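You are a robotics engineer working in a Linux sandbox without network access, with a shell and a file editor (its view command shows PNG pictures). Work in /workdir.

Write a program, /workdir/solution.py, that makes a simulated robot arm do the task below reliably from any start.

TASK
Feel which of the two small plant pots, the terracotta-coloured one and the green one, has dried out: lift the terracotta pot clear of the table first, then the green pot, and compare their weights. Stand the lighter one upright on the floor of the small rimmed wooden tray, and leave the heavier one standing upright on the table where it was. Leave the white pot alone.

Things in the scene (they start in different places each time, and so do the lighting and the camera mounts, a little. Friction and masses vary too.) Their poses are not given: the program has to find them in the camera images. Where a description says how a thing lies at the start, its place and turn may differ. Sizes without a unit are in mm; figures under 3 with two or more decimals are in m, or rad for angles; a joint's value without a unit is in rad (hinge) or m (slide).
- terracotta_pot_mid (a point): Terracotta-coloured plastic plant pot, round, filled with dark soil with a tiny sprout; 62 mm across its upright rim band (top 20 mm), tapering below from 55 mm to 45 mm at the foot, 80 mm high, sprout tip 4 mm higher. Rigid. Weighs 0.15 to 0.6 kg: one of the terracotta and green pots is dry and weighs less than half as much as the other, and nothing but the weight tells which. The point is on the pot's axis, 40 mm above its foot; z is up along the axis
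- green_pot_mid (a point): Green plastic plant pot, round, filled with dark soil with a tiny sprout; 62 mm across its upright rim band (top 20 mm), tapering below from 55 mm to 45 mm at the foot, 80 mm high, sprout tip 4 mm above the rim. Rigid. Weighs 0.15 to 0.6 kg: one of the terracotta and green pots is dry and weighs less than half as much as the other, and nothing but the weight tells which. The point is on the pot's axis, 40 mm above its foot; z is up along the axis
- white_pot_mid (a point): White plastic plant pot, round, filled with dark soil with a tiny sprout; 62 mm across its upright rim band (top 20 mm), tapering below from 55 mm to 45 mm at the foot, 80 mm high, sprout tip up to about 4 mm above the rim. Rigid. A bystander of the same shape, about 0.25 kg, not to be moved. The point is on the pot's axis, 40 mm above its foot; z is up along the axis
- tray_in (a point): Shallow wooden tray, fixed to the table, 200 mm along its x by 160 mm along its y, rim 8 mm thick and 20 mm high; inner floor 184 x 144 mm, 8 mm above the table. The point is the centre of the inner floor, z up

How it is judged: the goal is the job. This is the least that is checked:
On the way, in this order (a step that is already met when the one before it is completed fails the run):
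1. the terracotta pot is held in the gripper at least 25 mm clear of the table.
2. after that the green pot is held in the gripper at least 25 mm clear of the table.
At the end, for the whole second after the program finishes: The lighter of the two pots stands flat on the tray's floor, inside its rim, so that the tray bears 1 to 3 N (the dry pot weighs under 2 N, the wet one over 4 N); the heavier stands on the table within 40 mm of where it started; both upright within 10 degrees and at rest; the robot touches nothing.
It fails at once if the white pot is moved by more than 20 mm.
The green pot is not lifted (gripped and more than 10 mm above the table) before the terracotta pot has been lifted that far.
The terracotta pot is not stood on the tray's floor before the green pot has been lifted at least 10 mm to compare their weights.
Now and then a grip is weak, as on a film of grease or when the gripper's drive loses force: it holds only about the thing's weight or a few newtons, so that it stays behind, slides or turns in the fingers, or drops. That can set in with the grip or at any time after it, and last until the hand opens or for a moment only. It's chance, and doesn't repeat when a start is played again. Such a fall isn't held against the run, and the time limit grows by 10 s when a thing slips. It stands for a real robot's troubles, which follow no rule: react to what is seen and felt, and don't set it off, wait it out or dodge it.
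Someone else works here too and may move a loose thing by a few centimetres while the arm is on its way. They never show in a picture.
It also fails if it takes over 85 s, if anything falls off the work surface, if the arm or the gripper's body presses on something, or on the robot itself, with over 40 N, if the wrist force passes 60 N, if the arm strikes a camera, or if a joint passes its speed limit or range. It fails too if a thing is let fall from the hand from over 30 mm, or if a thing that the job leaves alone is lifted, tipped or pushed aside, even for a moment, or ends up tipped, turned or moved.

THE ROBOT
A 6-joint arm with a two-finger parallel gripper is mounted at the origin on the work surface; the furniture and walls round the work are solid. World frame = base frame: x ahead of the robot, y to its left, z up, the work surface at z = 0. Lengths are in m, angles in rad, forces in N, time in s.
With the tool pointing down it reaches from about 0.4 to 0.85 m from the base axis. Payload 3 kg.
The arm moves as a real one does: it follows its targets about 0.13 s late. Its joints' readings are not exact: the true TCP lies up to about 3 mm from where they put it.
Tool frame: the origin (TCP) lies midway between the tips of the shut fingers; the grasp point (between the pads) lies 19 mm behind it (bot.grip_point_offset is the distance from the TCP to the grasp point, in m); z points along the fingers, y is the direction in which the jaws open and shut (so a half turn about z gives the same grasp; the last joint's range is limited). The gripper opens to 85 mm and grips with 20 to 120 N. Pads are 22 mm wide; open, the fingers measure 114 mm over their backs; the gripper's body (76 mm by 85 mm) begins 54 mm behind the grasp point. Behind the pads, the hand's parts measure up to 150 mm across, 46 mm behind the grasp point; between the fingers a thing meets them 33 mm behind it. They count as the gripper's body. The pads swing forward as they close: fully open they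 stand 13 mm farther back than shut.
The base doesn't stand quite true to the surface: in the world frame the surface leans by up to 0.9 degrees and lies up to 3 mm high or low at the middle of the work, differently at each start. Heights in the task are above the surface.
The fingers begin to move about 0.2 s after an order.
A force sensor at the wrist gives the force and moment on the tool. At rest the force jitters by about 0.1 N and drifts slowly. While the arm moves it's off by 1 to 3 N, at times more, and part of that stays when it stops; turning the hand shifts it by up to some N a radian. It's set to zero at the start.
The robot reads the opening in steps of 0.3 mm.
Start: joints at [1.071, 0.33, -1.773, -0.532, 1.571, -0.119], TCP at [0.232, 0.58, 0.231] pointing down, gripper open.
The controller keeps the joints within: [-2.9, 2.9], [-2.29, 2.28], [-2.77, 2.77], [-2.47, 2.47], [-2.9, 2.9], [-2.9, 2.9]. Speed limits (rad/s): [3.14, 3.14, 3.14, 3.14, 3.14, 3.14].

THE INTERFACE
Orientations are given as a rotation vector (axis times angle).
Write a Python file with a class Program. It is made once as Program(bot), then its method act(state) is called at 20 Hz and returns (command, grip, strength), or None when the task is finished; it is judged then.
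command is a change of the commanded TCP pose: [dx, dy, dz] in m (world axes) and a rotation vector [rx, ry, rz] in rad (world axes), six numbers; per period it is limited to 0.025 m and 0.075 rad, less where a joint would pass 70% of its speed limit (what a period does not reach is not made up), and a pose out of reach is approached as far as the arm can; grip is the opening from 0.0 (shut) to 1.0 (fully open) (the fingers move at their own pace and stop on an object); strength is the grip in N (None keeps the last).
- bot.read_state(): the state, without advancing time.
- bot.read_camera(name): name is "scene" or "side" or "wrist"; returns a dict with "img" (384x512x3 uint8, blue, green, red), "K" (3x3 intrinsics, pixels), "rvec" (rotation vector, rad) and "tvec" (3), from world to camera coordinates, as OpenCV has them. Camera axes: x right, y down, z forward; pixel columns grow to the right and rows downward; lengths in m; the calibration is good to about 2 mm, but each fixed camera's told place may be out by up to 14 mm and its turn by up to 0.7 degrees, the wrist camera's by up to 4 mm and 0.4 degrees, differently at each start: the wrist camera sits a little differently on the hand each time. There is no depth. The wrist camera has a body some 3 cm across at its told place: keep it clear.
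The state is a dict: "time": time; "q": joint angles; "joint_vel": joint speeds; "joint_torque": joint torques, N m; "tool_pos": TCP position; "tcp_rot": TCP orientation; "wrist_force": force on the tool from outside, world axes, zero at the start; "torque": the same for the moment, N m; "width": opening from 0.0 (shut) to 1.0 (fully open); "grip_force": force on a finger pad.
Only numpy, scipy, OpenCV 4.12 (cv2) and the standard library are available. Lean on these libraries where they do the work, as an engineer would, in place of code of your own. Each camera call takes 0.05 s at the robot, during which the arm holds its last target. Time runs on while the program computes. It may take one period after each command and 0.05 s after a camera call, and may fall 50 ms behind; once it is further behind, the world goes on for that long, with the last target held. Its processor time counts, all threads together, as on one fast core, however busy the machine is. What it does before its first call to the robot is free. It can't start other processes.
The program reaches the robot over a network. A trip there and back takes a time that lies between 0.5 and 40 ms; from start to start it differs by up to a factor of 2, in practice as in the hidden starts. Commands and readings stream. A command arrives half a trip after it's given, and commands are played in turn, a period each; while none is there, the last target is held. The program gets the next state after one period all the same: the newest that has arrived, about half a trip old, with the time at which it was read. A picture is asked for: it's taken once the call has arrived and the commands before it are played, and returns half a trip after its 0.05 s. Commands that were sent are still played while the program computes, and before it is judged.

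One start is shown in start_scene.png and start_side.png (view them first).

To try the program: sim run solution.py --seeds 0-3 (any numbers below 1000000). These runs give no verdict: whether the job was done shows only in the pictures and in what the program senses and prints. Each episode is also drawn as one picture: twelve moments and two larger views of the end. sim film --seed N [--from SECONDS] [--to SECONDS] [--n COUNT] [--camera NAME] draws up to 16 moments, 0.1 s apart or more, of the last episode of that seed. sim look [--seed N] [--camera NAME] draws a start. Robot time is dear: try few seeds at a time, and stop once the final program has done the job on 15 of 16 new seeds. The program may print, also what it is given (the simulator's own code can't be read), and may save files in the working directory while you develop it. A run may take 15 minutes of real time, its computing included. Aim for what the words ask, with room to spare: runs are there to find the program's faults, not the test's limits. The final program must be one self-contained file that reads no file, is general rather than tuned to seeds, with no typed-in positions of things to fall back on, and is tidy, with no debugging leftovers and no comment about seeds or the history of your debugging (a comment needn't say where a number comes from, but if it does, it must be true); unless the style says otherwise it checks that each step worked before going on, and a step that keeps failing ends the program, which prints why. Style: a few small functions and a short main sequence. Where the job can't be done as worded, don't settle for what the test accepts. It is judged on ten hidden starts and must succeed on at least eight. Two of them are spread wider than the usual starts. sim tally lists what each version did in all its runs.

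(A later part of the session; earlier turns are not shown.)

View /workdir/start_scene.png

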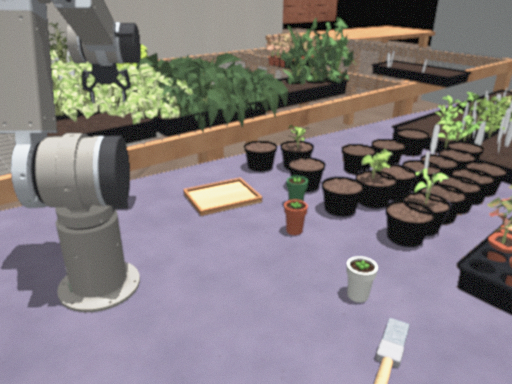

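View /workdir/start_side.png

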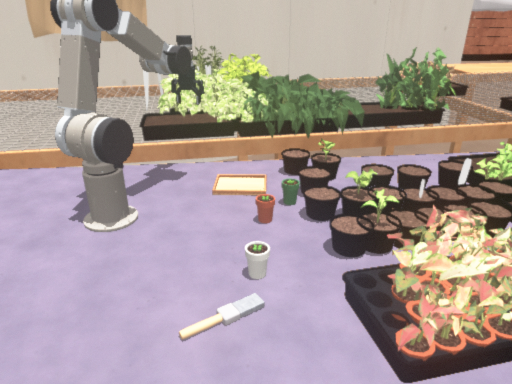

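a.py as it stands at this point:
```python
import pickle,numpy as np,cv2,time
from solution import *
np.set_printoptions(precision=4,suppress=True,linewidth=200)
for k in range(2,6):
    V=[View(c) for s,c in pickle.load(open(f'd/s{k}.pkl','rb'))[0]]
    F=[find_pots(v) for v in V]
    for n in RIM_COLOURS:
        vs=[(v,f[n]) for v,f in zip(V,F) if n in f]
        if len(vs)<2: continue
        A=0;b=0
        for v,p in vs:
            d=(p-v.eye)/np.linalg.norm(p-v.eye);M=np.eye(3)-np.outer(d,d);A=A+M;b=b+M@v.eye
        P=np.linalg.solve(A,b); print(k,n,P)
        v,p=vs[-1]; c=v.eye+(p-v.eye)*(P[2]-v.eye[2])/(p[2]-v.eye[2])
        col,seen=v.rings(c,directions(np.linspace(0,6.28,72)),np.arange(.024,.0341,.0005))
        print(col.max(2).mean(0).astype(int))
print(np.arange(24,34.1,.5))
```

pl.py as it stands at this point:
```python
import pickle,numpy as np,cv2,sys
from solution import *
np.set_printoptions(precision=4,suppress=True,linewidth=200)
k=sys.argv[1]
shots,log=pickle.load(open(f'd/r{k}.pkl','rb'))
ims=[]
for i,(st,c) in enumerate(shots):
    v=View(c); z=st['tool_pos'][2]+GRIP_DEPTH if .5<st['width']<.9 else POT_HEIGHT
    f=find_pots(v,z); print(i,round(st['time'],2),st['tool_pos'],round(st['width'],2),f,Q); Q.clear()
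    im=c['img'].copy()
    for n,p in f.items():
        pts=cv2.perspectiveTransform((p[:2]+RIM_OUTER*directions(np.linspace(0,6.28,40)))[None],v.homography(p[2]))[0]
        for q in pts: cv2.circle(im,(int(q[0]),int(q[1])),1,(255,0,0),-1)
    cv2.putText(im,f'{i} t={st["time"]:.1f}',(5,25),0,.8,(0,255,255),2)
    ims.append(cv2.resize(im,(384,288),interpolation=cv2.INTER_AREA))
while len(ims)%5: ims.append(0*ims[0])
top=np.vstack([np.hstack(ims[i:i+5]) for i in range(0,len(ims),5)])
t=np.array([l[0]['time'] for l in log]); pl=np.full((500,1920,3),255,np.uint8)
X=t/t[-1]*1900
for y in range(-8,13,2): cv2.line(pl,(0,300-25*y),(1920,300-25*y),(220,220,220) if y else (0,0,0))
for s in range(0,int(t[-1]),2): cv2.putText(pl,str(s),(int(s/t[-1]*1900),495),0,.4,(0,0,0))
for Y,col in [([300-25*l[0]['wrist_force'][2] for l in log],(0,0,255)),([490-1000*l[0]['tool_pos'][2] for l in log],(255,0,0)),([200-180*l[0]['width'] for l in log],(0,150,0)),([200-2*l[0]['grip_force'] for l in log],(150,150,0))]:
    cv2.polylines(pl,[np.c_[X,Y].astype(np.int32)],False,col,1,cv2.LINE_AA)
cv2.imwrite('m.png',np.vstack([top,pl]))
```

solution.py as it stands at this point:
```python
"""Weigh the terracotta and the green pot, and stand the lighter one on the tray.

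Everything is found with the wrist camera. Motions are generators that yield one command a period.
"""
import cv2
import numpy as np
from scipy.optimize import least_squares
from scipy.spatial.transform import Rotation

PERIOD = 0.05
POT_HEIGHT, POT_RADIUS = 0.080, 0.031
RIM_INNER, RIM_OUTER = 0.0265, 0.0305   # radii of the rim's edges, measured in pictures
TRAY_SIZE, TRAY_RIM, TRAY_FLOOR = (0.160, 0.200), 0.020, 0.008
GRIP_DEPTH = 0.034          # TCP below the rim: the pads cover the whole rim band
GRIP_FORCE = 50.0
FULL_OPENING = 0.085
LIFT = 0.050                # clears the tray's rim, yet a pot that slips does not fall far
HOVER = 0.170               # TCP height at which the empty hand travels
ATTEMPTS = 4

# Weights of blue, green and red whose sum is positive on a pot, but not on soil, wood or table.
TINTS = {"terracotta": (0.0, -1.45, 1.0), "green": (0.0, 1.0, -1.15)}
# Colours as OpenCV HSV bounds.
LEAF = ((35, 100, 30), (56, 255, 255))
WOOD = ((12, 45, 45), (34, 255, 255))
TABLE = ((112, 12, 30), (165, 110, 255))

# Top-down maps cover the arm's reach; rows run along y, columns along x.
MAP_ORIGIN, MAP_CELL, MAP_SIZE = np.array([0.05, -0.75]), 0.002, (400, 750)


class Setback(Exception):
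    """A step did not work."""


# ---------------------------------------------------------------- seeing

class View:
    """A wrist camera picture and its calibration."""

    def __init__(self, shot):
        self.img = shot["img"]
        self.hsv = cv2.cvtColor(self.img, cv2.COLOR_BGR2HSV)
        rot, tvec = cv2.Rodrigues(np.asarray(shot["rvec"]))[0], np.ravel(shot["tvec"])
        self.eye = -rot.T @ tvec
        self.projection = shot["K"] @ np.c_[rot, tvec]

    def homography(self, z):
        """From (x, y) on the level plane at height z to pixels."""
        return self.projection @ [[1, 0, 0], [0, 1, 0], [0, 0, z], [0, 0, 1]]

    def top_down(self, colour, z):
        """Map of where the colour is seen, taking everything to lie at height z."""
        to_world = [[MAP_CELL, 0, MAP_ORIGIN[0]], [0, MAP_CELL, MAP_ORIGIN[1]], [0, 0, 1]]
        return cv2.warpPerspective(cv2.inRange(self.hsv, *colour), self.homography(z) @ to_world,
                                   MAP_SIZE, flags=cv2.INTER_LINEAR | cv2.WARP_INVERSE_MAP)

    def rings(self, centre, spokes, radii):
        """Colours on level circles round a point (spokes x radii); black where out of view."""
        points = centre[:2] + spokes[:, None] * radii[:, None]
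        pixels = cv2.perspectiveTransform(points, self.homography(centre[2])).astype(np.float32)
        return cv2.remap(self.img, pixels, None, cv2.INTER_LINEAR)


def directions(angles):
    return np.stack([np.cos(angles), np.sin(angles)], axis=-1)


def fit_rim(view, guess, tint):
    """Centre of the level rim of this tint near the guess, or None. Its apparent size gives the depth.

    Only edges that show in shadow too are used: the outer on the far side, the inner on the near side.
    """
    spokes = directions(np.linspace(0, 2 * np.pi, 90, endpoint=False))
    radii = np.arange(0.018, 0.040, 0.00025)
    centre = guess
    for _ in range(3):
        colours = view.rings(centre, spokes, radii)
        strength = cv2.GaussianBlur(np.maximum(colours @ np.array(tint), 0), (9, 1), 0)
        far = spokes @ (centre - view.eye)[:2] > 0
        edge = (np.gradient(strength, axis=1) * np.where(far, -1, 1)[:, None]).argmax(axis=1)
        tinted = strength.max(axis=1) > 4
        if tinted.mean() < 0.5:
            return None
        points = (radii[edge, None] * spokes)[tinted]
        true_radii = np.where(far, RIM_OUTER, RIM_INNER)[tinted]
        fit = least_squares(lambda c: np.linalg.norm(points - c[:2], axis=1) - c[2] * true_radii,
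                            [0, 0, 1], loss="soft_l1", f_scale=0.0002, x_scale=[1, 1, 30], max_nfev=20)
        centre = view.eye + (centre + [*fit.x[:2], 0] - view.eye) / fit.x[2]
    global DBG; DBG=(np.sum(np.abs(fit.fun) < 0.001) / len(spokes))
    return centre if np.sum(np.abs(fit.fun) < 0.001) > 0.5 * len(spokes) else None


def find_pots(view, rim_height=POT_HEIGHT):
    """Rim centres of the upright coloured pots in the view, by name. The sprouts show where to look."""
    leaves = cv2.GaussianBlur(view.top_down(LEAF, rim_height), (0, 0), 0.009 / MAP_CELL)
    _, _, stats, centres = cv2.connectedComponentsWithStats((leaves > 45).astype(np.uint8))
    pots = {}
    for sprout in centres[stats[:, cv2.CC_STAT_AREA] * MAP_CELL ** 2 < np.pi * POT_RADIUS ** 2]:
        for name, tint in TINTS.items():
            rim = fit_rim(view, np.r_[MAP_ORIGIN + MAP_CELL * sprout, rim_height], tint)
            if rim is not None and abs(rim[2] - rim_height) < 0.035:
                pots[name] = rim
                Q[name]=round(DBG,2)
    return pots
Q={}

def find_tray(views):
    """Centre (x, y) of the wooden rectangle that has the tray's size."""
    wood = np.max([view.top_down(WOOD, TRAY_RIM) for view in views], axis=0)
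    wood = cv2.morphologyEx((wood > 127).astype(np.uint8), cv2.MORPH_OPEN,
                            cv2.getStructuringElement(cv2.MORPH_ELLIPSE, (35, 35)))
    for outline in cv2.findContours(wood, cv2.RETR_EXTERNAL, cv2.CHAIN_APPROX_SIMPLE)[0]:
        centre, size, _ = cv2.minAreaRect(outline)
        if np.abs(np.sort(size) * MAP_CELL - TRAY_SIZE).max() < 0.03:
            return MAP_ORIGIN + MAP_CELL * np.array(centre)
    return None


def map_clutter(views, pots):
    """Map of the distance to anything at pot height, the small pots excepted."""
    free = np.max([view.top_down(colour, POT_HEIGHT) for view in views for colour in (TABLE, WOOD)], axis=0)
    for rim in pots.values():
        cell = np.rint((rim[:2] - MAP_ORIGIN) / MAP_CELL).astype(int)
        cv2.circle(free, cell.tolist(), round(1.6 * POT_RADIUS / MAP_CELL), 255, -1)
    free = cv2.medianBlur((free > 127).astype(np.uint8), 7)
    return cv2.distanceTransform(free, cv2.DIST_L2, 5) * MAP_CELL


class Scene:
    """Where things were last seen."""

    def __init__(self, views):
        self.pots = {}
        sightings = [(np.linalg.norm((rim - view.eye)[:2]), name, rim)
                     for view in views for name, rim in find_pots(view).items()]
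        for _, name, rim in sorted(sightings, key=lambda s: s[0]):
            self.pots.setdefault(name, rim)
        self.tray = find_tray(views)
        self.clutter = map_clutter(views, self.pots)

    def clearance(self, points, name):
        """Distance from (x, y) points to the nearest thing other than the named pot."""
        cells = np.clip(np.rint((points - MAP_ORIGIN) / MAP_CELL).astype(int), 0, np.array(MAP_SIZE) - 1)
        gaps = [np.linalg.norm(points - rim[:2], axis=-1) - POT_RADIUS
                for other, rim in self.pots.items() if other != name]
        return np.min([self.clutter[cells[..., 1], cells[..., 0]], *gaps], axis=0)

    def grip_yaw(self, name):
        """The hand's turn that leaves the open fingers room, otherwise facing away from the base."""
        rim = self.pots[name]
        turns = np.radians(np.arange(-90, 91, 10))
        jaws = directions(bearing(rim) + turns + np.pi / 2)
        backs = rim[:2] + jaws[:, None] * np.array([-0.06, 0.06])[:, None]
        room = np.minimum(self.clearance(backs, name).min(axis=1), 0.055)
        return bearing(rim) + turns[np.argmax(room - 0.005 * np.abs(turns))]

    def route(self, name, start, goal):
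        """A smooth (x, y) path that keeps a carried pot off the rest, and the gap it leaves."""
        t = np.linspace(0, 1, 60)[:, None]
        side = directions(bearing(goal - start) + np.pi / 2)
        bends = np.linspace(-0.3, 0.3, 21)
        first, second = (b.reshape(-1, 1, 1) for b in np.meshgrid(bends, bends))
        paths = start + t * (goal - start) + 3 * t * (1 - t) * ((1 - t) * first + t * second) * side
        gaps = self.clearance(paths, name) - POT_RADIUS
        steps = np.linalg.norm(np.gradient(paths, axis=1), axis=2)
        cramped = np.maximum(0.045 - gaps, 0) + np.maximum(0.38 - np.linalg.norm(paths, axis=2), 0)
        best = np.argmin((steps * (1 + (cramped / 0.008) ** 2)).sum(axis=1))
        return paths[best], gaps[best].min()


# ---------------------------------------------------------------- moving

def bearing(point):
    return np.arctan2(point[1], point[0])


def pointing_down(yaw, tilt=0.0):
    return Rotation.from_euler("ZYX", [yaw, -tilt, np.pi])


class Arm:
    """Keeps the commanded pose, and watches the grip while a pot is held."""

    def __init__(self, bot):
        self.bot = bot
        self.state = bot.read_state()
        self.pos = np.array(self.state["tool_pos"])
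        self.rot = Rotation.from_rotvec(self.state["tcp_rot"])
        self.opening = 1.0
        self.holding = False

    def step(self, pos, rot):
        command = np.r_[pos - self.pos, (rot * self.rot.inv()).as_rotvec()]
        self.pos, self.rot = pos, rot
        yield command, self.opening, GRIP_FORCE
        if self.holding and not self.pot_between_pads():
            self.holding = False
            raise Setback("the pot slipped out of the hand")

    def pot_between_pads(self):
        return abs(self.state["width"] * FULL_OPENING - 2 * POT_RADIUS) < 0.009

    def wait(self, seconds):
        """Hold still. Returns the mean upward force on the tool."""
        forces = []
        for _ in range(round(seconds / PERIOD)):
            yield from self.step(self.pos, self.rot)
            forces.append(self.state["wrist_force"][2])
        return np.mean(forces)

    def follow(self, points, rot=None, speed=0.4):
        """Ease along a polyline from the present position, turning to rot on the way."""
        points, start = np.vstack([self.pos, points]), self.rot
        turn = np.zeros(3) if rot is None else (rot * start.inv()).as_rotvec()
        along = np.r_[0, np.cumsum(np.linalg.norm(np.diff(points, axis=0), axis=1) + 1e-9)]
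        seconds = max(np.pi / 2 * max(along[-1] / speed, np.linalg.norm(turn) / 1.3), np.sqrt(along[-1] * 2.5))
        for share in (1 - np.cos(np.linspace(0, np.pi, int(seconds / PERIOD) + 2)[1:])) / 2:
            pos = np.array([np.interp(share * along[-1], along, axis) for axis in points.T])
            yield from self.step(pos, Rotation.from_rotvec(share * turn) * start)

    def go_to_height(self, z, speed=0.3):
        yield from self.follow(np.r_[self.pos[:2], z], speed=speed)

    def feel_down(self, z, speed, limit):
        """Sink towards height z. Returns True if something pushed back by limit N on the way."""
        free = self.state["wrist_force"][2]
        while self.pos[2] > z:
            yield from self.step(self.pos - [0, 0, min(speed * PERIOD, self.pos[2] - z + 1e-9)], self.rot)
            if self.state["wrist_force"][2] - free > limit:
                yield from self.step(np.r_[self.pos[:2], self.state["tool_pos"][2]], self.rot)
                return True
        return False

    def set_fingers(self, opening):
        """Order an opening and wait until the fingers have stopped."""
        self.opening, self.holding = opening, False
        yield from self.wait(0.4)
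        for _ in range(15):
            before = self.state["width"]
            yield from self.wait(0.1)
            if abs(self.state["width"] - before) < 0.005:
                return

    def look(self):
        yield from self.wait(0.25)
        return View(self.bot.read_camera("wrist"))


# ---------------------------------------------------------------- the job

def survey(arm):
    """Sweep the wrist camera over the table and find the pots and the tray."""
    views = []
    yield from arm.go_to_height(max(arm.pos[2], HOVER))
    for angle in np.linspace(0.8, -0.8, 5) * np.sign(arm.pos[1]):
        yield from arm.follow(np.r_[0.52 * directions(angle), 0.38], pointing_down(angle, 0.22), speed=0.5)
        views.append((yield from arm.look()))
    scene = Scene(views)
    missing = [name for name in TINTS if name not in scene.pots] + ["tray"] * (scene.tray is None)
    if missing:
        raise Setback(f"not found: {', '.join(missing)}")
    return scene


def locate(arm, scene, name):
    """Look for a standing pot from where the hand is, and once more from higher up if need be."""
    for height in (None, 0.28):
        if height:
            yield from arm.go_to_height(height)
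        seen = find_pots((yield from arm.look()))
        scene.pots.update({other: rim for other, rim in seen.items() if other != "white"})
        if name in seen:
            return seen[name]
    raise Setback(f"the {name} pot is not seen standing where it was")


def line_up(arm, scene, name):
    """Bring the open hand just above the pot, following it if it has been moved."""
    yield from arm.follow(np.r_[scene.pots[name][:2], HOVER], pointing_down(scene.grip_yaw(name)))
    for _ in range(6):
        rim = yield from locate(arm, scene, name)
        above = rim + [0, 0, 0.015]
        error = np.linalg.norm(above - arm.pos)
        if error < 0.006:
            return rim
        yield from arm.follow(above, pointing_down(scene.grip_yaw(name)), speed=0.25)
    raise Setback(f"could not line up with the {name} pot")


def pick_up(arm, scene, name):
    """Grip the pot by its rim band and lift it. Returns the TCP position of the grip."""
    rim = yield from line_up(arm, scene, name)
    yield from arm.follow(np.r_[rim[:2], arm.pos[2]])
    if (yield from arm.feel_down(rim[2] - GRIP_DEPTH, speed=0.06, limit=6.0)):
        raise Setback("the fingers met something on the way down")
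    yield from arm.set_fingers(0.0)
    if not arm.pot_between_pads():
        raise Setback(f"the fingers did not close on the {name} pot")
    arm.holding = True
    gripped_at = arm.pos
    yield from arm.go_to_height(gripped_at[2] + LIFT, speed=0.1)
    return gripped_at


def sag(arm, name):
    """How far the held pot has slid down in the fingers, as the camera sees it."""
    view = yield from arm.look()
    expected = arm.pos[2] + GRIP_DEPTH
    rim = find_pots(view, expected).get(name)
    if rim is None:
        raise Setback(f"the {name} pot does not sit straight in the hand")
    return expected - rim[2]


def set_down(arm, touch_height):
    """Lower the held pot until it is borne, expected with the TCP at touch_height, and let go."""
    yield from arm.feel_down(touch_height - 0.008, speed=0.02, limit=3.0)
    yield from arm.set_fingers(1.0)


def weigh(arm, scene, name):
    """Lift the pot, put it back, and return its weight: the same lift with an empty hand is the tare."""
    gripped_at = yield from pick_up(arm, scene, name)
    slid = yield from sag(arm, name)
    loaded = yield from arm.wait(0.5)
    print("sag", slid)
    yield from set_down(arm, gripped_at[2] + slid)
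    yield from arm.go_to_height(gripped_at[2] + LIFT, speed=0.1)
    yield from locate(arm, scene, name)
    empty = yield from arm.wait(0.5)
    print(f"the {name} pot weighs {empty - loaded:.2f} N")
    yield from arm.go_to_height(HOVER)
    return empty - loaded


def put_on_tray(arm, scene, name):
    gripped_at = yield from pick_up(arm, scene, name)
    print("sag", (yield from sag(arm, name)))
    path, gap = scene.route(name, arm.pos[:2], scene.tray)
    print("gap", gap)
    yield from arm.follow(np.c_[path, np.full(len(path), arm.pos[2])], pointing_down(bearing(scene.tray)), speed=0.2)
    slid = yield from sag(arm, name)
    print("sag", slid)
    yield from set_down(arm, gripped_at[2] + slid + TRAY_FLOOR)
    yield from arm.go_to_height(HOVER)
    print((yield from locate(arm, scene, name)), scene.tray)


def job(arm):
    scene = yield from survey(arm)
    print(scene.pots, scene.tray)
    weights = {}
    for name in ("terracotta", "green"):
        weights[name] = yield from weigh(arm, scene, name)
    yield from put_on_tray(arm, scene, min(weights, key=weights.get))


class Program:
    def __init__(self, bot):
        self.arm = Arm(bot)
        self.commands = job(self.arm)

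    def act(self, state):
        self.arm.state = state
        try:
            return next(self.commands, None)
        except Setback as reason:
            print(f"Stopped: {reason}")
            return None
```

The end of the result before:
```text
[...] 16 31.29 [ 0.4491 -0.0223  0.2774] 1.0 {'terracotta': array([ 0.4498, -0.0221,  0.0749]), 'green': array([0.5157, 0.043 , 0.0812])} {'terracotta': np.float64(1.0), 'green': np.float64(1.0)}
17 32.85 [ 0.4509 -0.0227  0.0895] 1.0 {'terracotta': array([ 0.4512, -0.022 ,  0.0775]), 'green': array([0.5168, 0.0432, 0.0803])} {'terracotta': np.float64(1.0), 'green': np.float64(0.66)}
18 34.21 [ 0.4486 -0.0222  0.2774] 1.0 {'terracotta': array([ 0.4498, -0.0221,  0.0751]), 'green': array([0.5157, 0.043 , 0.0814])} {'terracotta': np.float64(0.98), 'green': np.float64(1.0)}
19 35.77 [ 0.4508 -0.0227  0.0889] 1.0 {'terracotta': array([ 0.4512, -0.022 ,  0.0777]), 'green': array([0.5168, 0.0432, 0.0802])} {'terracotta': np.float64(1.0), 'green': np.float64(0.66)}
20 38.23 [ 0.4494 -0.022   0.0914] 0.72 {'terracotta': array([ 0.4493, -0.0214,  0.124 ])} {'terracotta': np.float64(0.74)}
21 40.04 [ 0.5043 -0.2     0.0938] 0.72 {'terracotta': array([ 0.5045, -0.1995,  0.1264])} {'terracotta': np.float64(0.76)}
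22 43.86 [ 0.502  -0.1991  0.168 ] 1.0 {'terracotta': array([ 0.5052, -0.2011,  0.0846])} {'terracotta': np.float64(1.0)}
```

```bash
cd /workdir; cat > a.py <<'E'
import pickle,numpy as np,cv2,time
from solution import *
np.set_printoptions(precision=4,suppress=True,linewidth=200)
out=[]
for k in (6,7):
    shots,log=pickle.load(open(f'd/r{k}.pkl','rb'))
    q=np.array([l[0]['q'] for l in log]); print(q.min(0),q.max(0))
    for l in log:
        s=l[0]
        if k==6 and (9.3<s['time']<10.1 or 13.7<s['time']<14.4): print(round(s['time'],2),l[1][2].round(4),s['tool_pos'],s['wrist_force'].round(1),round(s['width'],3),round(s['grip_force']))
    V=[View(c) for s,c in shots[:5]]
    s=Scene(V); out.append(np.clip(s.clutter*3000,0,255).astype('u1'))
    out.append(np.max([v.top_down(WOOD,.02) for v in V],0))
cv2.imwrite('m.png',np.hstack(out))
E
python3 a.py
```

View /workdir/m.png

```text
[-0.9578 -0.2492 -2.5203 -1.527   1.5706 -0.6907] [ 1.0708  0.6154 -1.7733 -0.3972  1.6055 -0.1155]
9.35 0.0385 [ 0.4495 -0.0225  0.0458] [-0.3 -0.5 -0.2] 1.001 0
9.4 0.0385 [ 0.4494 -0.0225  0.0429] [-0.1 -0.7 -0.3] 1.001 0
9.45 0.0385 [ 0.4493 -0.0224  0.0407] [-0.2 -0.9 -0.3] 1.001 0
9.5 0.0385 [ 0.4491 -0.0224  0.0396] [ 0.4 -1.  -0. ] 1.001 0
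9.55 0.0385 [ 0.4491 -0.0224  0.0391] [ 0.1 -0.7 -0.1] 1.001 0
9.6 0.0385 [ 0.4491 -0.0224  0.0389] [ 0.1 -0.7 -0.1] 0.947 0
9.65 0.0385 [ 0.4492 -0.0224  0.0389] [ 0.2 -0.6 -0.3] 0.869 0
9.7 0.0385 [ 0.4492 -0.0224  0.0389] [-0.  -0.6 -0.1] 0.788 0
9.75 0.0385 [ 0.4495 -0.0224  0.0393] [-2.2  1.8 21.5] 0.723 50
9.8 0.0385 [ 0.4497 -0.0224  0.0394] [-2.9 -0.2 11.9] 0.719 51
9.85 0.039 [ 0.4497 -0.0224  0.0394] [-3.1 -0.1 12.1] 0.719 51
9.9 0.0404 [ 0.4497 -0.0224  0.0394] [-3.1 -0.2 12.1] 0.719 51
9.95 0.0427 [ 0.4497 -0.0224  0.0394] [-3.1 -0.3 12. ] 0.719 51
10.0 0.0458 [ 0.4497 -0.0224  0.0394] [-3.2 -0.2 11.9] 0.719 51
10.05 0.0496 [ 0.4498 -0.0224  0.0398] [ 0.8 -0.3 -2.6] 0.719 55
13.72 0.0425 [ 0.4495 -0.0229  0.0467] [-0.1 -0.7 -2.3] 0.719 55
13.77 0.0415 [ 0.4495 -0.0229  0.0456] [-0.3 -1.  -1.7] 0.719 55
13.82 0.0405 [ 0.4495 -0.0229  0.0446] [ 0.3 -0.9 -1.9] 0.719 55
13.87 0.0395 [ 0.4494 -0.0229  0.0436] [-0.1 -0.8 -2.2] 0.719 55
13.92 0.0385 [ 0.4494 -0.0229  0.0426] [ 0.2 -0.4 -2.2] 0.719 55
13.97 0.0375 [ 0.4493 -0.0229  0.0416] [-0.  -0.4 -2.2] 0.719 55
14.02 0.0365 [ 0.4493 -0.0229  0.0405] [-0.1 -0.2 -1.8] 0.719 55
14.07 0.0395 [ 0.4492 -0.0229  0.0395] [-1.4 -0.2  3. ] 0.719 55
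14.12 0.0395 [ 0.4498 -0.023   0.0393] [-8.1  4.6 26.3] 0.719 57
14.17 0.0395 [ 0.4501 -0.023   0.0394] [-6.3  2.8 21. ] 0.719 56
14.22 0.0395 [ 0.4501 -0.023   0.0394] [-6.4  2.9 21.2] 0.719 56
14.27 0.0395 [ 0.4501 -0.023   0.0394] [-6.4  2.9 21.2] 0.719 56
14.32 0.0395 [ 0.4501 -0.023   0.0394] [-6.3  2.7 21.3] 0.719 56
14.37 0.0395 [ 0.4499 -0.0231  0.0392] [ 0.4 -0.3  0.3] 0.773 0
[-0.9575 -0.2145 -2.6133 -1.333   1.5632 -0.1638] [ 1.0711  0.7303 -1.7655 -0.4676  1.6056  0.9023]
```

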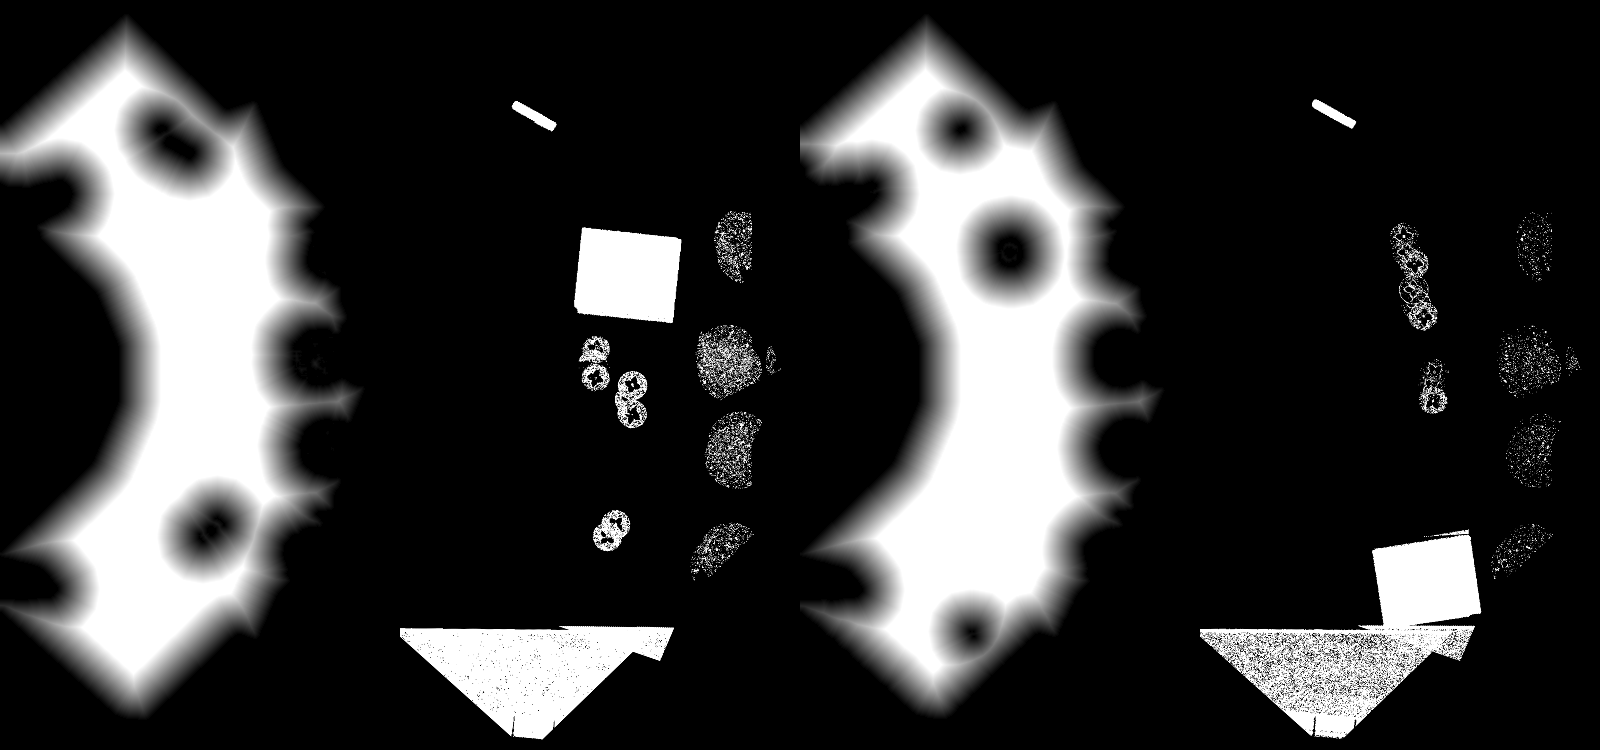

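```bash
cd /workdir; cat > solution.py <<'E'
"""Weigh the terracotta and the green pot, and stand the lighter one on the tray.

Everything is found with the wrist camera. Motions are generators that yield one command a period;
a step that does not work raises Setback and is tried again.
"""
import cv2
import numpy as np
from scipy.optimize import least_squares
from scipy.spatial.transform import Rotation

PERIOD = 0.05
POT_HEIGHT, POT_RADIUS = 0.080, 0.031
RIM_INNER, RIM_OUTER = 0.0265, 0.0305   # radii of the rim's edges, measured in pictures
TRAY_SIZE, TRAY_RIM, TRAY_FLOOR = np.array([0.200, 0.160]), 0.020, 0.008
FULL_OPENING, GRIP_FORCE = 0.085, 50.0
GRIP_DEPTH = 0.034      # TCP below the rim: the pads cover the whole rim band
LIFT = 0.052            # clears the tray's rim, yet a pot that slips does not fall far
HOVER = 0.170           # TCP height at which the empty hand travels
NEAREST_REACH = 0.41
ATTEMPTS = 4

# Weights of blue, green and red whose sum is positive on a pot, but not on soil, wood or table.
TINTS = {"terracotta": (0.0, -1.45, 1.0), "green": (0.0, 1.0, -1.15)}
# Colours as OpenCV HSV bounds.
WHITE = ((0, 0, 60), (180, 25, 255))
LEAF = ((35, 100, 25), (56, 255, 255))
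WOOD = ((12, 45, 45), (34, 255, 255))
TABLE = ((112, 12, 30), (165, 110, 255))

# Top-down maps cover the arm's reach; rows run along y, columns along x.
MAP_ORIGIN, MAP_CELL, MAP_SIZE = np.array([0.05, -0.75]), 0.002, (400, 750)


class Setback(Exception):
    """A step did not work."""


def directions(angles):
    return np.stack([np.cos(angles), np.sin(angles)], axis=-1)


def bearing(point):
    return np.arctan2(point[1], point[0])


def apart(a, b):
    """Distance on the level."""
    return np.linalg.norm(a[..., :2] - b[..., :2], axis=-1)


# ---------------------------------------------------------------- seeing

SPOKES = directions(np.linspace(0, 2 * np.pi, 90, endpoint=False))


class View:
    """A wrist camera picture and its calibration."""

    def __init__(self, shot):
        self.img = shot["img"]
        self.hsv = cv2.cvtColor(self.img, cv2.COLOR_BGR2HSV)
        rot, tvec = cv2.Rodrigues(np.asarray(shot["rvec"]))[0], np.ravel(shot["tvec"])
        self.eye = -rot.T @ tvec
        self.projection = shot["K"] @ np.c_[rot, tvec]

    def homography(self, z):
        """From (x, y) on the level plane at height z to pixels."""
        return self.projection @ [[1, 0, 0], [0, 1, 0], [0, 0, z], [0, 0, 1]]

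    def top_down(self, colour, z):
        """Map (0 to 1) of where the colour is seen, taking everything to lie at height z."""
        to_world = [[MAP_CELL, 0, MAP_ORIGIN[0]], [0, MAP_CELL, MAP_ORIGIN[1]], [0, 0, 1]]
        mask = np.float32(cv2.inRange(self.hsv, *colour) > 0)
        return cv2.warpPerspective(mask, self.homography(z) @ to_world, MAP_SIZE,
                                   flags=cv2.INTER_LINEAR | cv2.WARP_INVERSE_MAP)

    def rings(self, layer, centre, radii):
        """Values of an image layer on level circles round a point (spokes x radii); NaN out of view."""
        points = centre[:2] + SPOKES[:, None] * radii[:, None]
        pixels = np.float32(cv2.perspectiveTransform(points, self.homography(centre[2])))
        return cv2.remap(np.float32(layer), pixels, None, cv2.INTER_LINEAR, borderValue=np.nan)


def fit_rim(view, guess, tinted):
    """Centre of the level rim near the guess, or None. Its apparent size gives the depth.

    Only edges that show in shadow too are used: the outer on the far side, the inner on the near side.
    """
    radii = np.arange(0.018, 0.040, 0.00025)
    centre = guess
    for _ in range(3):
        strength = cv2.GaussianBlur(view.rings(tinted, centre, radii), (9, 1), 0)
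        far = SPOKES @ (centre - view.eye)[:2] > 0
        slope = np.nan_to_num(np.gradient(strength, axis=1)) * np.where(far, -1, 1)[:, None]
        usable = slope.max(axis=1) > 0.4
        if usable.mean() < 0.45:
            return None
        points = (radii[slope.argmax(axis=1), None] * SPOKES)[usable]
        true_radii = np.where(far, RIM_OUTER, RIM_INNER)[usable]
        fit = least_squares(lambda c: np.linalg.norm(points - c[:2], axis=1) - c[2] * true_radii,
                            [0, 0, 1], loss="soft_l1", f_scale=0.0002, x_scale=[1, 1, 30], max_nfev=20)
        centre = view.eye + (centre + [*fit.x[:2], 0] - view.eye) / fit.x[2]
    return centre if np.sum(np.abs(fit.fun) < 0.001) > 0.45 * len(SPOKES) else None


def find_pots(view, rim_height=POT_HEIGHT):
    """Rim centres of the upright pots in the view, by name. The sprouts show where to look."""
    leaves = cv2.GaussianBlur(view.top_down(LEAF, rim_height), (0, 0), 0.009 / MAP_CELL)
    _, _, stats, centres = cv2.connectedComponentsWithStats(np.uint8(leaves > 0.18))
    layers = {name: np.maximum(view.img @ np.float32(tint), 0) for name, tint in TINTS.items()}
    white = cv2.inRange(view.hsv, *WHITE)
    pots = {}
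    for sprout in centres[stats[:, cv2.CC_STAT_AREA] * MAP_CELL ** 2 < np.pi * POT_RADIUS ** 2]:
        guess = np.r_[MAP_ORIGIN + MAP_CELL * sprout, rim_height]
        for name, tinted in layers.items():
            rim = fit_rim(view, guess, tinted)
            if rim is not None and abs(rim[2] - rim_height) < 0.035:
                pots[name] = rim
                break
        else:
            whiteness = (view.rings(white, guess, np.arange(0.023, 0.035, 0.0005)) > 127).sum(axis=1)
            if np.mean(whiteness >= 4) > 0.7:
                pots["white"] = guess
    return pots


def seen_in_any(views, colour, z):
    return np.max([view.top_down(colour, z) for view in views], axis=0)


def find_tray(views):
    """Centre (x, y) of the tray-sized wooden rectangle that has table round it, or None."""
    wood, table = (seen_in_any(views, colour, TRAY_RIM)[::2, ::2] for colour in (WOOD, TABLE))
    cell = 2 * MAP_CELL
    offsets = np.stack(np.meshgrid(*[np.arange(-40, 41) * cell] * 2), axis=-1)
    scores = []
    for turn in np.radians(np.arange(0, 180, 10)):
        outside = (np.abs(offsets @ directions(turn + np.array([0, np.pi / 2])).T) - TRAY_SIZE / 2).max(axis=2)
        inside, band = outside < 0, (outside > 0) & (outside < 0.02)
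        scores.append(cv2.filter2D(wood, -1, inside / inside.sum()) * cv2.filter2D(table, -1, band / band.sum()))
    _, score, _, place = cv2.minMaxLoc(np.max(scores, axis=0))
    return MAP_ORIGIN + cell * np.array(place) if score > 0.5 else None


def map_clutter(views, pots):
    """Map of the distance to anything at pot height, the given pots excepted."""
    free = np.uint8(np.maximum(seen_in_any(views, TABLE, POT_HEIGHT), seen_in_any(views, WOOD, POT_HEIGHT)) > 0.5)
    for rim in pots.values():
        cell = np.rint((rim[:2] - MAP_ORIGIN) / MAP_CELL).astype(int)
        cv2.circle(free, cell.tolist(), round(1.6 * POT_RADIUS / MAP_CELL), 1, -1)
    return cv2.distanceTransform(cv2.medianBlur(free, 7), cv2.DIST_L2, 5) * MAP_CELL


class Scene:
    """Where things were last seen, and how to keep clear of them."""

    def __init__(self, views):
        sightings = [(apart(rim, view.eye), name, rim) for view in views for name, rim in find_pots(view).items()]
        self.pots = {}
        for _, name, rim in sorted(sightings, key=lambda sighting: sighting[0]):
            self.pots.setdefault(name, rim)
        self.homes = {}     # where each pot stood when it was first gripped
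        self.tray = find_tray(views)
        self.clutter = map_clutter(views, self.pots)

    def clearance(self, points, name):
        """Distance from (x, y) points to the nearest thing other than the named pot."""
        cells = np.clip(np.rint((points - MAP_ORIGIN) / MAP_CELL).astype(int), 0, np.array(MAP_SIZE) - 1)
        gaps = [apart(points, rim) - POT_RADIUS for other, rim in self.pots.items() if other != name]
        return np.min([self.clutter[cells[..., 1], cells[..., 0]], *gaps], axis=0)

    def grip_yaw(self, name):
        """The hand's turn, nearest to facing away from the base, that leaves the open fingers room."""
        rim = self.pots[name]
        turns = np.radians(np.arange(-90, 91, 10))
        jaws = directions(bearing(rim) + turns + np.pi / 2)
        backs = rim[:2] + jaws[:, None] * np.array([[-0.06], [0.06]])
        room = np.minimum(self.clearance(backs, name).min(axis=1), 0.055)
        return bearing(rim) + turns[np.argmax(room - 0.005 * np.abs(turns))]

    def route(self, name, start, goal):
        """A smooth (x, y) path that keeps the carried pot off the rest, and the least gap it leaves."""
        t = np.linspace(0, 1, 60)[:, None]
        side = directions(bearing(goal - start) + np.pi / 2)
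        first, second = (b.reshape(-1, 1, 1) for b in np.meshgrid(*[np.linspace(-0.3, 0.3, 21)] * 2))
        paths = start + t * (goal - start) + 3 * t * (1 - t) * ((1 - t) * first + t * second) * side
        reach = np.linalg.norm(paths, axis=2)
        paths = paths[reach.min(axis=1) > min(NEAREST_REACH, reach[0, 0], reach[0, -1]) - 0.003]
        gaps = self.clearance(paths, name) - POT_RADIUS
        steps = np.linalg.norm(np.gradient(paths, axis=1), axis=2)
        best = np.argmin((steps * (1 + (np.maximum(0.045 - gaps, 0) / 0.012) ** 4)).sum(axis=1))
        return paths[best], gaps[best].min()


# ---------------------------------------------------------------- moving

def pointing_down(yaw, tilt=0.0):
    return Rotation.from_euler("ZYX", [yaw, -tilt, np.pi])


class Arm:
    """Keeps the commanded pose, and watches the grip while a pot is held."""

    def __init__(self, bot):
        self.bot = bot
        self.state = bot.read_state()
        self.adopt_pose()
        self.opening = 1.0
        self.holding = False

    def adopt_pose(self):
        self.pos = np.array(self.state["tool_pos"])
        self.rot = Rotation.from_rotvec(self.state["tcp_rot"])

    def pot_between_pads(self):
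        return abs(self.state["width"] * FULL_OPENING - 2 * POT_RADIUS) < 0.009

    def step(self, pos, rot):
        command = np.r_[pos - self.pos, (rot * self.rot.inv()).as_rotvec()]
        self.pos, self.rot = pos, rot
        yield command, self.opening, GRIP_FORCE
        if self.holding and not self.pot_between_pads():
            self.holding = False
            raise Setback("the pot slipped out of the hand")

    def wait(self, seconds):
        """Hold still. Returns the mean upward force on the tool."""
        forces = []
        for _ in range(round(seconds / PERIOD)):
            yield from self.step(self.pos, self.rot)
            forces.append(self.state["wrist_force"][2])
        return np.mean(forces)

    def follow(self, points, rot=None, speed=0.4):
        """Ease along a polyline from the present position, turning to rot on the way."""
        points, start = np.vstack([self.pos, points]), self.rot
        turn = np.zeros(3) if rot is None else (rot * start.inv()).as_rotvec()
        along = np.r_[0, np.cumsum(np.linalg.norm(np.diff(points, axis=0), axis=1) + 1e-9)]
        seconds = np.pi / 2 * max(along[-1] / speed, np.linalg.norm(turn) / 1.2, np.sqrt(along[-1]))
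        for share in (1 - np.cos(np.linspace(0, np.pi, int(seconds / PERIOD) + 2)[1:])) / 2:
            pos = np.array([np.interp(share * along[-1], along, axis) for axis in points.T])
            yield from self.step(pos, Rotation.from_rotvec(share * turn) * start)

    def go_to_height(self, z, speed=0.3):
        yield from self.follow(np.r_[self.pos[:2], z], speed=speed)

    def feel_down(self, z, limit, creep_below=-np.inf):
        """Sink to height z, or stop and ease off when pushed back by limit N. Returns True if pushed back."""
        free = yield from self.wait(0.15)
        while self.pos[2] > z:
            speed = 0.010 if self.pos[2] < creep_below else 0.025
            yield from self.step(self.pos - [0, 0, speed * PERIOD], self.rot)
            if self.state["wrist_force"][2] - free > limit:
                yield from self.step(np.r_[self.pos[:2], self.state["tool_pos"][2] + 0.0005], self.rot)
                return True
        return False

    def set_fingers(self, opening):
        """Order an opening and wait until the fingers have stopped."""
        self.opening, self.holding = opening, False
        yield from self.wait(0.4)
        for _ in range(15):
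            before = self.state["width"]
            yield from self.wait(0.1)
            if abs(self.state["width"] - before) < 0.005:
                return

    def look(self):
        """Come to rest, check that the arm is where it was sent, and take a picture."""
        yield from self.wait(0.25)
        if np.linalg.norm(self.state["tool_pos"] - self.pos) > 0.012:
            yield from self.wait(0.5)
            self.adopt_pose()
            raise Setback("the arm did not reach its target")
        return View(self.bot.read_camera("wrist"))


# ---------------------------------------------------------------- the job

def survey(arm):
    """Sweep the wrist camera over the table, and back more widely if need be, to find pots and tray."""
    views = []
    for radius, angles in ((0.52, np.linspace(0.8, -0.8, 5)), (0.58, np.linspace(-1.0, 1.0, 6))):
        for angle in angles:
            yield from arm.follow(np.r_[radius * directions(angle), 0.38], pointing_down(angle, tilt=0.22))
            views.append((yield from arm.look()))
        scene = Scene(views)
        missing = [f"{name} pot" for name in TINTS if name not in scene.pots] + ["tray"] * (scene.tray is None)
        if not missing:
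            return scene
    raise Setback(f"not found: {', '.join(missing)}")


def locate(arm, scene, name):
    """Find a standing pot from where the hand is, or else from higher up. Returns its rim's centre."""
    for height in (arm.pos[2], 0.28):
        yield from arm.go_to_height(height)
        seen = find_pots((yield from arm.look()))
        scene.pots.update(seen)
        if name in seen:
            return seen[name]
    raise Setback(f"the {name} pot is not seen standing upright")


def line_up(arm, scene, name):
    """Bring the open hand just above the pot, following it if it has been moved."""
    for _ in range(4):
        yield from arm.go_to_height(max(arm.pos[2], HOVER))
        yield from arm.follow(np.r_[scene.pots[name][:2], HOVER], pointing_down(scene.grip_yaw(name)))
        rim = yield from locate(arm, scene, name)
        if apart(rim, arm.pos) > 0.010:
            continue
        yield from arm.follow(rim + [0, 0, 0.008], speed=0.2)
        rim = yield from locate(arm, scene, name)
        if np.linalg.norm(rim + [0, 0, 0.008] - arm.pos) < 0.008:
            yield from arm.follow(np.r_[rim[:2], arm.pos[2]])
            return rim
    raise Setback(f"could not line up with the {name} pot")


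def pick_up(arm, scene, name):
    """Grip the pot by its rim band and lift it. Returns the TCP's height at the grip."""
    rim = yield from line_up(arm, scene, name)
    if (yield from arm.feel_down(rim[2] - GRIP_DEPTH, limit=5.0)):
        raise Setback("the fingers met something on the way down")
    yield from arm.set_fingers(0.0)
    if not arm.pot_between_pads():
        raise Setback(f"the fingers did not close on the {name} pot")
    arm.holding = True
    scene.homes.setdefault(name, rim[:2])
    grip_height = arm.pos[2]
    yield from arm.go_to_height(grip_height + LIFT, speed=0.1)
    return grip_height


def check_hold(arm, name):
    """See that the pot has neither slid nor turned in the fingers."""
    expected = arm.pos[2] + GRIP_DEPTH
    rim = find_pots((yield from arm.look()), expected).get(name)
    if rim is None or expected - rim[2] > 0.012:
        raise Setback(f"the {name} pot has shifted in the fingers")


def carry(arm, scene, name, goal):
    """Take the held pot to the goal: low and round the other things, or over them if there is no room."""
    if apart(arm.pos, goal) < 0.008:
        return
    height = arm.pos[2]
    path, gap = scene.route(name, arm.pos[:2], goal)
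    if gap < 0.015:
        yield from arm.go_to_height(height + POT_HEIGHT, speed=0.15)
    yield from arm.follow(np.c_[path, np.full(len(path), arm.pos[2])],
                          pointing_down(bearing(goal)) if apart(arm.pos, goal) > 0.1 else None, speed=0.2)
    yield from arm.go_to_height(height, speed=0.1)


def set_down(arm, touch_height):
    """Lower the held pot until it is borne, which is expected with the TCP at touch_height, and let go."""
    yield from arm.wait(0.15)
    yield from arm.feel_down(touch_height - 0.012, limit=3.0, creep_below=touch_height + 0.002)
    yield from arm.set_fingers(1.0)


def check_place(arm, scene, name, goal, tolerance):
    rim = yield from locate(arm, scene, name)
    if apart(rim, goal) > tolerance:
        raise Setback(f"the {name} pot stands {1000 * apart(rim, goal):.0f} mm from where it should")


def weigh(arm, scene, name):
    """Lift the pot, put it back and return its weight. The same lift with an empty hand is the tare."""
    grip_height = yield from pick_up(arm, scene, name)
    yield from arm.wait(0.3)
    loaded = yield from arm.wait(0.5)
    yield from check_hold(arm, name)
    yield from carry(arm, scene, name, scene.homes[name])
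    yield from set_down(arm, grip_height)
    yield from arm.go_to_height(grip_height + LIFT, speed=0.1)
    yield from arm.wait(0.3)
    empty = yield from arm.wait(0.5)
    yield from check_place(arm, scene, name, scene.homes[name], 0.015)
    print(f"The {name} pot weighs {empty - loaded:.1f} N.")
    return empty - loaded


def put_on_tray(arm, scene, name):
    grip_height = yield from pick_up(arm, scene, name)
    yield from check_hold(arm, name)
    yield from carry(arm, scene, name, scene.tray)
    yield from set_down(arm, grip_height + TRAY_FLOOR)
    yield from arm.go_to_height(HOVER)
    yield from check_place(arm, scene, name, scene.tray, 0.030)


def recover(arm, scene, name):
    """Put down what is still held, open the hand and rise. The pot is next sought under the hand."""
    if arm.opening < 1.0:
        scene.pots[name] = np.r_[arm.pos[:2], POT_HEIGHT]
    if arm.holding:
        arm.holding = False
        yield from set_down(arm, POT_HEIGHT - GRIP_DEPTH)
    else:
        yield from arm.set_fingers(1.0)
    yield from arm.go_to_height(max(arm.pos[2], HOVER))


def persist(step, arm, scene, name):
    """Do a step with a pot, recovering and trying again after a setback."""
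    for attempt in range(1, ATTEMPTS + 1):
        try:
            return (yield from step(arm, scene, name))
        except Setback as reason:
            print(f"{step.__name__}, attempt {attempt}: {reason}.")
            yield from recover(arm, scene, name)
    raise Setback(f"{step.__name__} keeps failing with the {name} pot")


def find_dry_pot(arm, scene):
    """Weigh the terracotta pot, then the green one; once more if they do not differ clearly."""
    for _ in range(2):
        weights = {}
        for name in ("terracotta", "green"):
            weights[name] = yield from persist(weigh, arm, scene, name)
        if abs(weights["terracotta"] - weights["green"]) > 1.2:
            return min(weights, key=weights.get)
    raise Setback("the two pots' weights do not differ clearly")


def job(arm):
    scene = yield from survey(arm)
    dry = yield from find_dry_pot(arm, scene)
    yield from persist(put_on_tray, arm, scene, dry)
    print(f"Done: the {dry} pot is the dry one and stands on the tray.")


class Program:
    def __init__(self, bot):
        self.arm = Arm(bot)
        self.commands = job(self.arm)

    def act(self, state):
        self.arm.state = state
        try:
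            return next(self.commands, None)
        except Setback as reason:
            print(f"Stopped: {reason}.")
            return None
E
sed -i 's/,f,Q); Q.clear()/,f)/' pl.py;  python3 pl.py 7 ; python3 pl.py 6
cat > a.py <<'E'
import pickle,numpy as np,cv2,time
from solution import *
np.set_printoptions(precision=4,suppress=True,linewidth=200)
for k in range(2,8):
    sh=pickle.load(open(f'd/{"s" if k<6 else "r"}{k}.pkl','rb'))[0][:5]
    t=time.time();s=Scene([View(c) for _,c in sh]); print(s.pots,s.tray,time.time()-t)
    for n in TINTS:
        if n in s.pots: p,g=s.route(n,s.pots[n][:2],s.tray); print('  ',n,round(g,3),np.linalg.norm(p,axis=1).min().round(3),np.linalg.norm(p,axis=1).max().round(3),np.degrees(s.grip_yaw(n)-bearing(s.pots[n])))
E
python3 a.py
```

```text
0 1.25 [0.3625 0.3741 0.3813] 1.0 {}
1 2.32 [0.4766 0.2024 0.3788] 1.0 {'terracotta': array([0.5195, 0.0175, 0.0778])}
2 3.38 [0.5199 0.0006 0.3805] 1.0 {'white': array([ 0.4702, -0.2479,  0.08  ]), 'green': array([ 0.488 , -0.1524,  0.0828]), 'terracotta': array([0.5178, 0.0178, 0.0783])}
3 4.45 [ 0.4791 -0.2019  0.3806] 1.0 {'white': array([ 0.469 , -0.2464,  0.08  ]), 'green': array([ 0.4857, -0.154 ,  0.081 ]), 'terracotta': array([0.5158, 0.0203, 0.0752])}
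4 5.52 [ 0.3626 -0.3724  0.3806] 1.0 {'white': array([ 0.4677, -0.2446,  0.08  ]), 'green': array([ 0.4839, -0.1517,  0.0784])}
5 7.75 [0.5178 0.0172 0.1706] 1.0 {'green': array([ 0.4896, -0.1507,  0.0829]), 'terracotta': array([0.5186, 0.0184, 0.079 ])}
6 8.56 [0.5215 0.0182 0.0985] 1.0 {'terracotta': array([0.5192, 0.0184, 0.0797])}
7 11.07 [0.5185 0.0189 0.0961] 0.71 {'terracotta': array([0.5178, 0.0196, 0.1259])}
8 15.93 [0.5186 0.0186 0.0964] 1.0 {'terracotta': array([0.5201, 0.0183, 0.0798])}
9 18.88 [ 0.4856 -0.1526  0.171 ] 1.0 {'white': array([ 0.4697, -0.2468,  0.08  ]), 'green': array([ 0.4862, -0.1545,  0.08  ])}
10 19.69 [ 0.4887 -0.1549  0.0982] 1.0 {'white': array([ 0.4698, -0.2469,  0.08  ]), 'green': array([ 0.4863, -0.1546,  0.08  ])}
11 22.21 [ 0.4855 -0.154   0.0961] 0.72 {'green': array([ 0.4862, -0.1537,  0.1274])}
12 27.07 [ 0.4857 -0.1536  0.0964] 1.0 {'green': array([ 0.4874, -0.1545,  0.08  ])}
13 28.44 [ 0.4874 -0.1543  0.1703] 1.0 {'white': array([ 0.4697, -0.2467,  0.08  ]), 'green': array([ 0.4874, -0.1545,  0.0801])}
14 29.26 [ 0.4897 -0.1554  0.0998] 1.0 {'white': array([ 0.4698, -0.247 ,  0.08  ]), 'green': array([ 0.4875, -0.1546,  0.0801])}
15 31.77 [ 0.4869 -0.1534  0.0961] 0.71 {'green': array([ 0.4874, -0.1535,  0.1248])}
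16 36.83 [0.5035 0.4137 0.0971] 0.71 {'green': array([0.5033, 0.4142, 0.1254])}
17 40.54 [0.5016 0.4129 0.1678] 1.0 {'green': array([0.5044, 0.4149, 0.0861])}
0 1.2 [0.3624 0.3744 0.3817] 1.0 {'white': array([0.4728, 0.3094, 0.08  ])}
1 2.27 [0.4764 0.2025 0.3789] 1.0 {'terracotta': array([ 0.4499, -0.0254,  0.0747]), 'green': array([0.5163, 0.0423, 0.0812]), 'white': array([0.4714, 0.3097, 0.08  ])}
2 3.33 [0.5197 0.0007 0.3805] 1.0 {'terracotta': array([ 0.4496, -0.0228,  0.0777]), 'green': array([0.5156, 0.041 , 0.0811])}
3 4.4 [ 0.4789 -0.2018  0.3806] 1.0 {'terracotta': array([ 0.4483, -0.0208,  0.0756]), 'green': array([0.5143, 0.0408, 0.0818])}
4 5.47 [ 0.3624 -0.3724  0.3806] 1.0 {}
5 7.52 [ 0.4498 -0.0235  0.1716] 1.0 {'terracotta': array([ 0.4503, -0.022 ,  0.0771]), 'green': array([0.5161, 0.0415, 0.0808])}
6 8.38 [ 0.4498 -0.0223  0.0894] 1.0 {'terracotta': array([ 0.4509, -0.022 ,  0.0778]), 'green': array([0.5166, 0.0416, 0.0802])}
7 10.9 [ 0.4482 -0.0226  0.0878] 0.72 {'terracotta': array([ 0.4496, -0.0214,  0.1256])}
8 15.77 [ 0.4484 -0.0227  0.0883] 1.0 {'terracotta': array([ 0.4513, -0.022 ,  0.0778]), 'green': array([0.5166, 0.0416, 0.0803])}
9 17.13 [ 0.4493 -0.0229  0.2801] 1.0 {'terracotta': array([ 0.4498, -0.0221,  0.075 ]), 'green': array([0.5155, 0.0414, 0.0815])}
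10 19.04 [0.5153 0.04   0.1716] 1.0 {'terracotta': array([ 0.4508, -0.0228,  0.0778]), 'green': array([0.5168, 0.0419, 0.0797])}
11 19.9 [0.5168 0.0413 0.0895] 1.0 {'green': array([0.5171, 0.042 , 0.0795])}
12 22.41 [0.5133 0.0415 0.0867] 0.71 {'green': array([0.5161, 0.0432, 0.1277])}
13 27.27 [0.5136 0.0423 0.0872] 1.0 {'green': array([0.5174, 0.0437, 0.0796])}
14 29.07 [ 0.4527 -0.0223  0.1712] 1.0 {'terracotta': array([ 0.4507, -0.0221,  0.077 ]), 'green': array([0.5164, 0.0432, 0.0807])}
15 29.93 [ 0.4509 -0.0227  0.0914] 1.0 {'terracotta': array([ 0.4513, -0.022 ,  0.0777]), 'green': array([0.5168, 0.0432, 0.0803])}
16 31.29 [ 0.4491 -0.0223  0.2774] 1.0 {'terracotta': array([ 0.4499, -0.0221,  0.0752]), 'green': array([0.5157, 0.0431, 0.0812])}
17 32.85 [ 0.4509 -0.0227  0.0895] 1.0 {'terracotta': array([ 0.4512, -0.022 ,  0.0776]), 'green': array([0.5168, 0.0432, 0.0803])}
18 34.21 [ 0.4486 -0.0222  0.2774] 1.0 {'terracotta': array([ 0.4499, -0.0221,  0.0754]), 'green': array([0.5157, 0.0431, 0.0814])}
19 35.77 [ 0.4508 -0.0227  0.0889] 1.0 {'terracotta': array([ 0.4513, -0.022 ,  0.0778]), 'green': array([0.5168, 0.0432, 0.0802])}
20 38.23 [ 0.4494 -0.022   0.0914] 0.72 {'terracotta': array([ 0.45  , -0.0212,  0.1255])}
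21 40.04 [ 0.5043 -0.2     0.0938] 0.72 {'terracotta': array([ 0.5046, -0.1996,  0.1269])}
22 43.86 [ 0.502  -0.1991  0.168 ] 1.0 {'terracotta': array([ 0.5053, -0.2011,  0.0849])}
{'white': array([0.5166, 0.3143, 0.08  ]), 'green': array([0.522 , 0.0108, 0.078 ]), 'terracotta': array([0.5202, 0.1605, 0.0774])} [ 0.494 -0.318] 0.6135485172271729
   terracotta 0.035 0.416 0.588 0.0
   green 0.081 0.519 0.588 0.0
{'white': array([0.472 , 0.3094, 0.08  ]), 'green': array([0.516 , 0.0409, 0.0819]), 'terracotta': array([ 0.4489, -0.0231,  0.0762])} [ 0.506 -0.202] 0.5596356391906738
   terracotta 0.031 0.449 0.545 29.999999999999996
   green 0.031 0.518 0.561 20.000000000000004
{'white': array([ 0.452, -0.267,  0.08 ]), 'green': array([0.4721, 0.0524, 0.0789]), 'terracotta': array([ 0.4224, -0.174 ,  0.0733])} [0.382 0.286] 0.5713238716125488
   terracotta 0.02 0.457 0.6 -19.999999999999996
   green 0.037 0.475 0.564 0.0
{'white': array([ 0.4686, -0.2459,  0.08  ]), 'terracotta': array([0.5176, 0.0176, 0.0753]), 'green': array([ 0.4848, -0.154 ,  0.0806])} [0.502 0.406] 0.5648865699768066
   terracotta 0.046 0.518 0.646 0.0
   green 0.026 0.408 0.653 -59.99999999999999
{'green': array([0.5156, 0.041 , 0.0811]), 'white': array([0.4728, 0.3094, 0.08  ]), 'terracotta': array([ 0.4496, -0.0228,  0.0777])} [ 0.506 -0.202] 0.6024901866912842
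   terracotta 0.03 0.45 0.545 29.999999999999996
   green 0.03 0.517 0.561 20.0
{'white': array([ 0.469 , -0.2464,  0.08  ]), 'terracotta': array([0.5178, 0.0178, 0.0783]), 'green': array([ 0.4857, -0.154 ,  0.081 ])} [0.502 0.41 ] 0.5592966079711914
   terracotta 0.072 0.518 0.648 0.0
   green 0.032 0.413 0.648 -60.00000000000001
```

```bash
cd /workdir; python3 - <<'E'
s=open('solution.py').read()
a=s.index("def put_on_tray"); b=s.index("def persist")
s=s[:a]+'''def put_on_tray(arm, scene, name):
    """Stand the pot in the middle of the tray, unless an earlier attempt has left it there."""
    tolerance = 0.030
    if apart(scene.pots[name], scene.tray) > tolerance:
        grip_height = yield from pick_up(arm, scene, name)
        yield from check_hold(arm, name)
        yield from carry(arm, scene, name, scene.tray)
        yield from set_down(arm, grip_height + TRAY_FLOOR)
        yield from arm.go_to_height(HOVER)
    yield from check_place(arm, scene, name, scene.tray, tolerance)


def recover(arm, scene, name):
    """Put down whatever is still between the fingers, open the hand and rise."""
    arm.holding = False
    if arm.opening < 1.0:
        scene.pots[name] = np.r_[arm.pos[:2], POT_HEIGHT]
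        yield from arm.set_fingers(0.0)
        if arm.state["width"] > 0.03:
            yield from set_down(arm, POT_HEIGHT - GRIP_DEPTH)
        else:
            yield from arm.set_fingers(1.0)
    yield from arm.go_to_height(max(arm.pos[2], HOVER))


'''+s[b:]
s=s.replace("""            self.holding = False
            raise Setback("the pot slipped""","""            raise Setback("the pot slipped""")
open('solution.py','w').write(s)
E
cat solution.py tail.py > dev.py; sim run dev.py --seeds 10-15
```

```text
seed 10: ran (44.42 s, 0.53 s of it while the program computed)
  peaks (forces smoothed over 0.04 s; joint_speed as a share of its limit): {'wrist_N': 13.77, 'joint_speed': 0.37}
  printed:
    The terracotta pot weighs 4.4 N.
    The green pot weighs 2.0 N.
    Done: the green pot is the dry one and stands on the tray.
    log 8
seed 11: ran (54.89 s, 0.63 s of it while the program computed)
  peaks (forces smoothed over 0.04 s; joint_speed as a share of its limit): {'wrist_N': 37.41, 'joint_speed': 0.42}
  printed:
    weigh, attempt 1: the terracotta pot has shifted in the fingers.
    The terracotta pot weighs 5.0 N.
    The green pot weighs 1.9 N.
    Done: the green pot is the dry one and stands on the tray.
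    log 11
seed 12: ran (49.4 s, 0.49 s of it while the program computed)
  peaks (forces smoothed over 0.04 s; joint_speed as a share of its limit): {'wrist_N': 14.81, 'joint_speed': 0.32}
  printed:
    The terracotta pot weighs 1.7 N.
    The green pot weighs 5.0 N.
    Done: the terracotta pot is the dry one and stands on the tray.
    log 9
seed 13: ran (43.2 s, 0.4 s of it while the program computed)
  peaks (forces smoothed over 0.04 s; joint_speed as a share of its limit): {'wrist_N': 14.91, 'joint_speed': 0.35}
  printed:
    The terracotta pot weighs 1.6 N.
    The green pot weighs 5.2 N.
    Done: the terracotta pot is the dry one and stands on the tray.
    log 10
seed 14: ran (44.53 s, 0.42 s of it while the program computed)
  peaks (forces smoothed over 0.04 s; joint_speed as a share of its limit): {'wrist_N': 17.8, 'joint_speed': 0.38}
  printed:
    The terracotta pot weighs 1.6 N.
    The green pot weighs 4.5 N.
    Done: the terracotta pot is the dry one and stands on the tray.
    log 12
seed 15: ran (44.76 s, 0.48 s of it while the program computed)
  peaks (forces smoothed over 0.04 s; joint_speed as a share of its limit): {'wrist_N': 17.31, 'joint_speed': 0.36}
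  printed:
    The terracotta pot weighs 4.9 N.
    The green pot weighs 2.2 N.
    Done: the green pot is the dry one and stands on the tray.
    log 13
seed 10 drawn, picture: /workdir/pics/film_14_10.png
seed 11 drawn, picture: /workdir/pics/film_14_11.png
seed 12 drawn, picture: /workdir/pics/film_14_12.png
seed 13 drawn, picture: /workdir/pics/film_14_13.png
seed 14 drawn, picture: /workdir/pics/film_14_14.png
seed 15 drawn, picture: /workdir/pics/film_14_15.png
6 run
```

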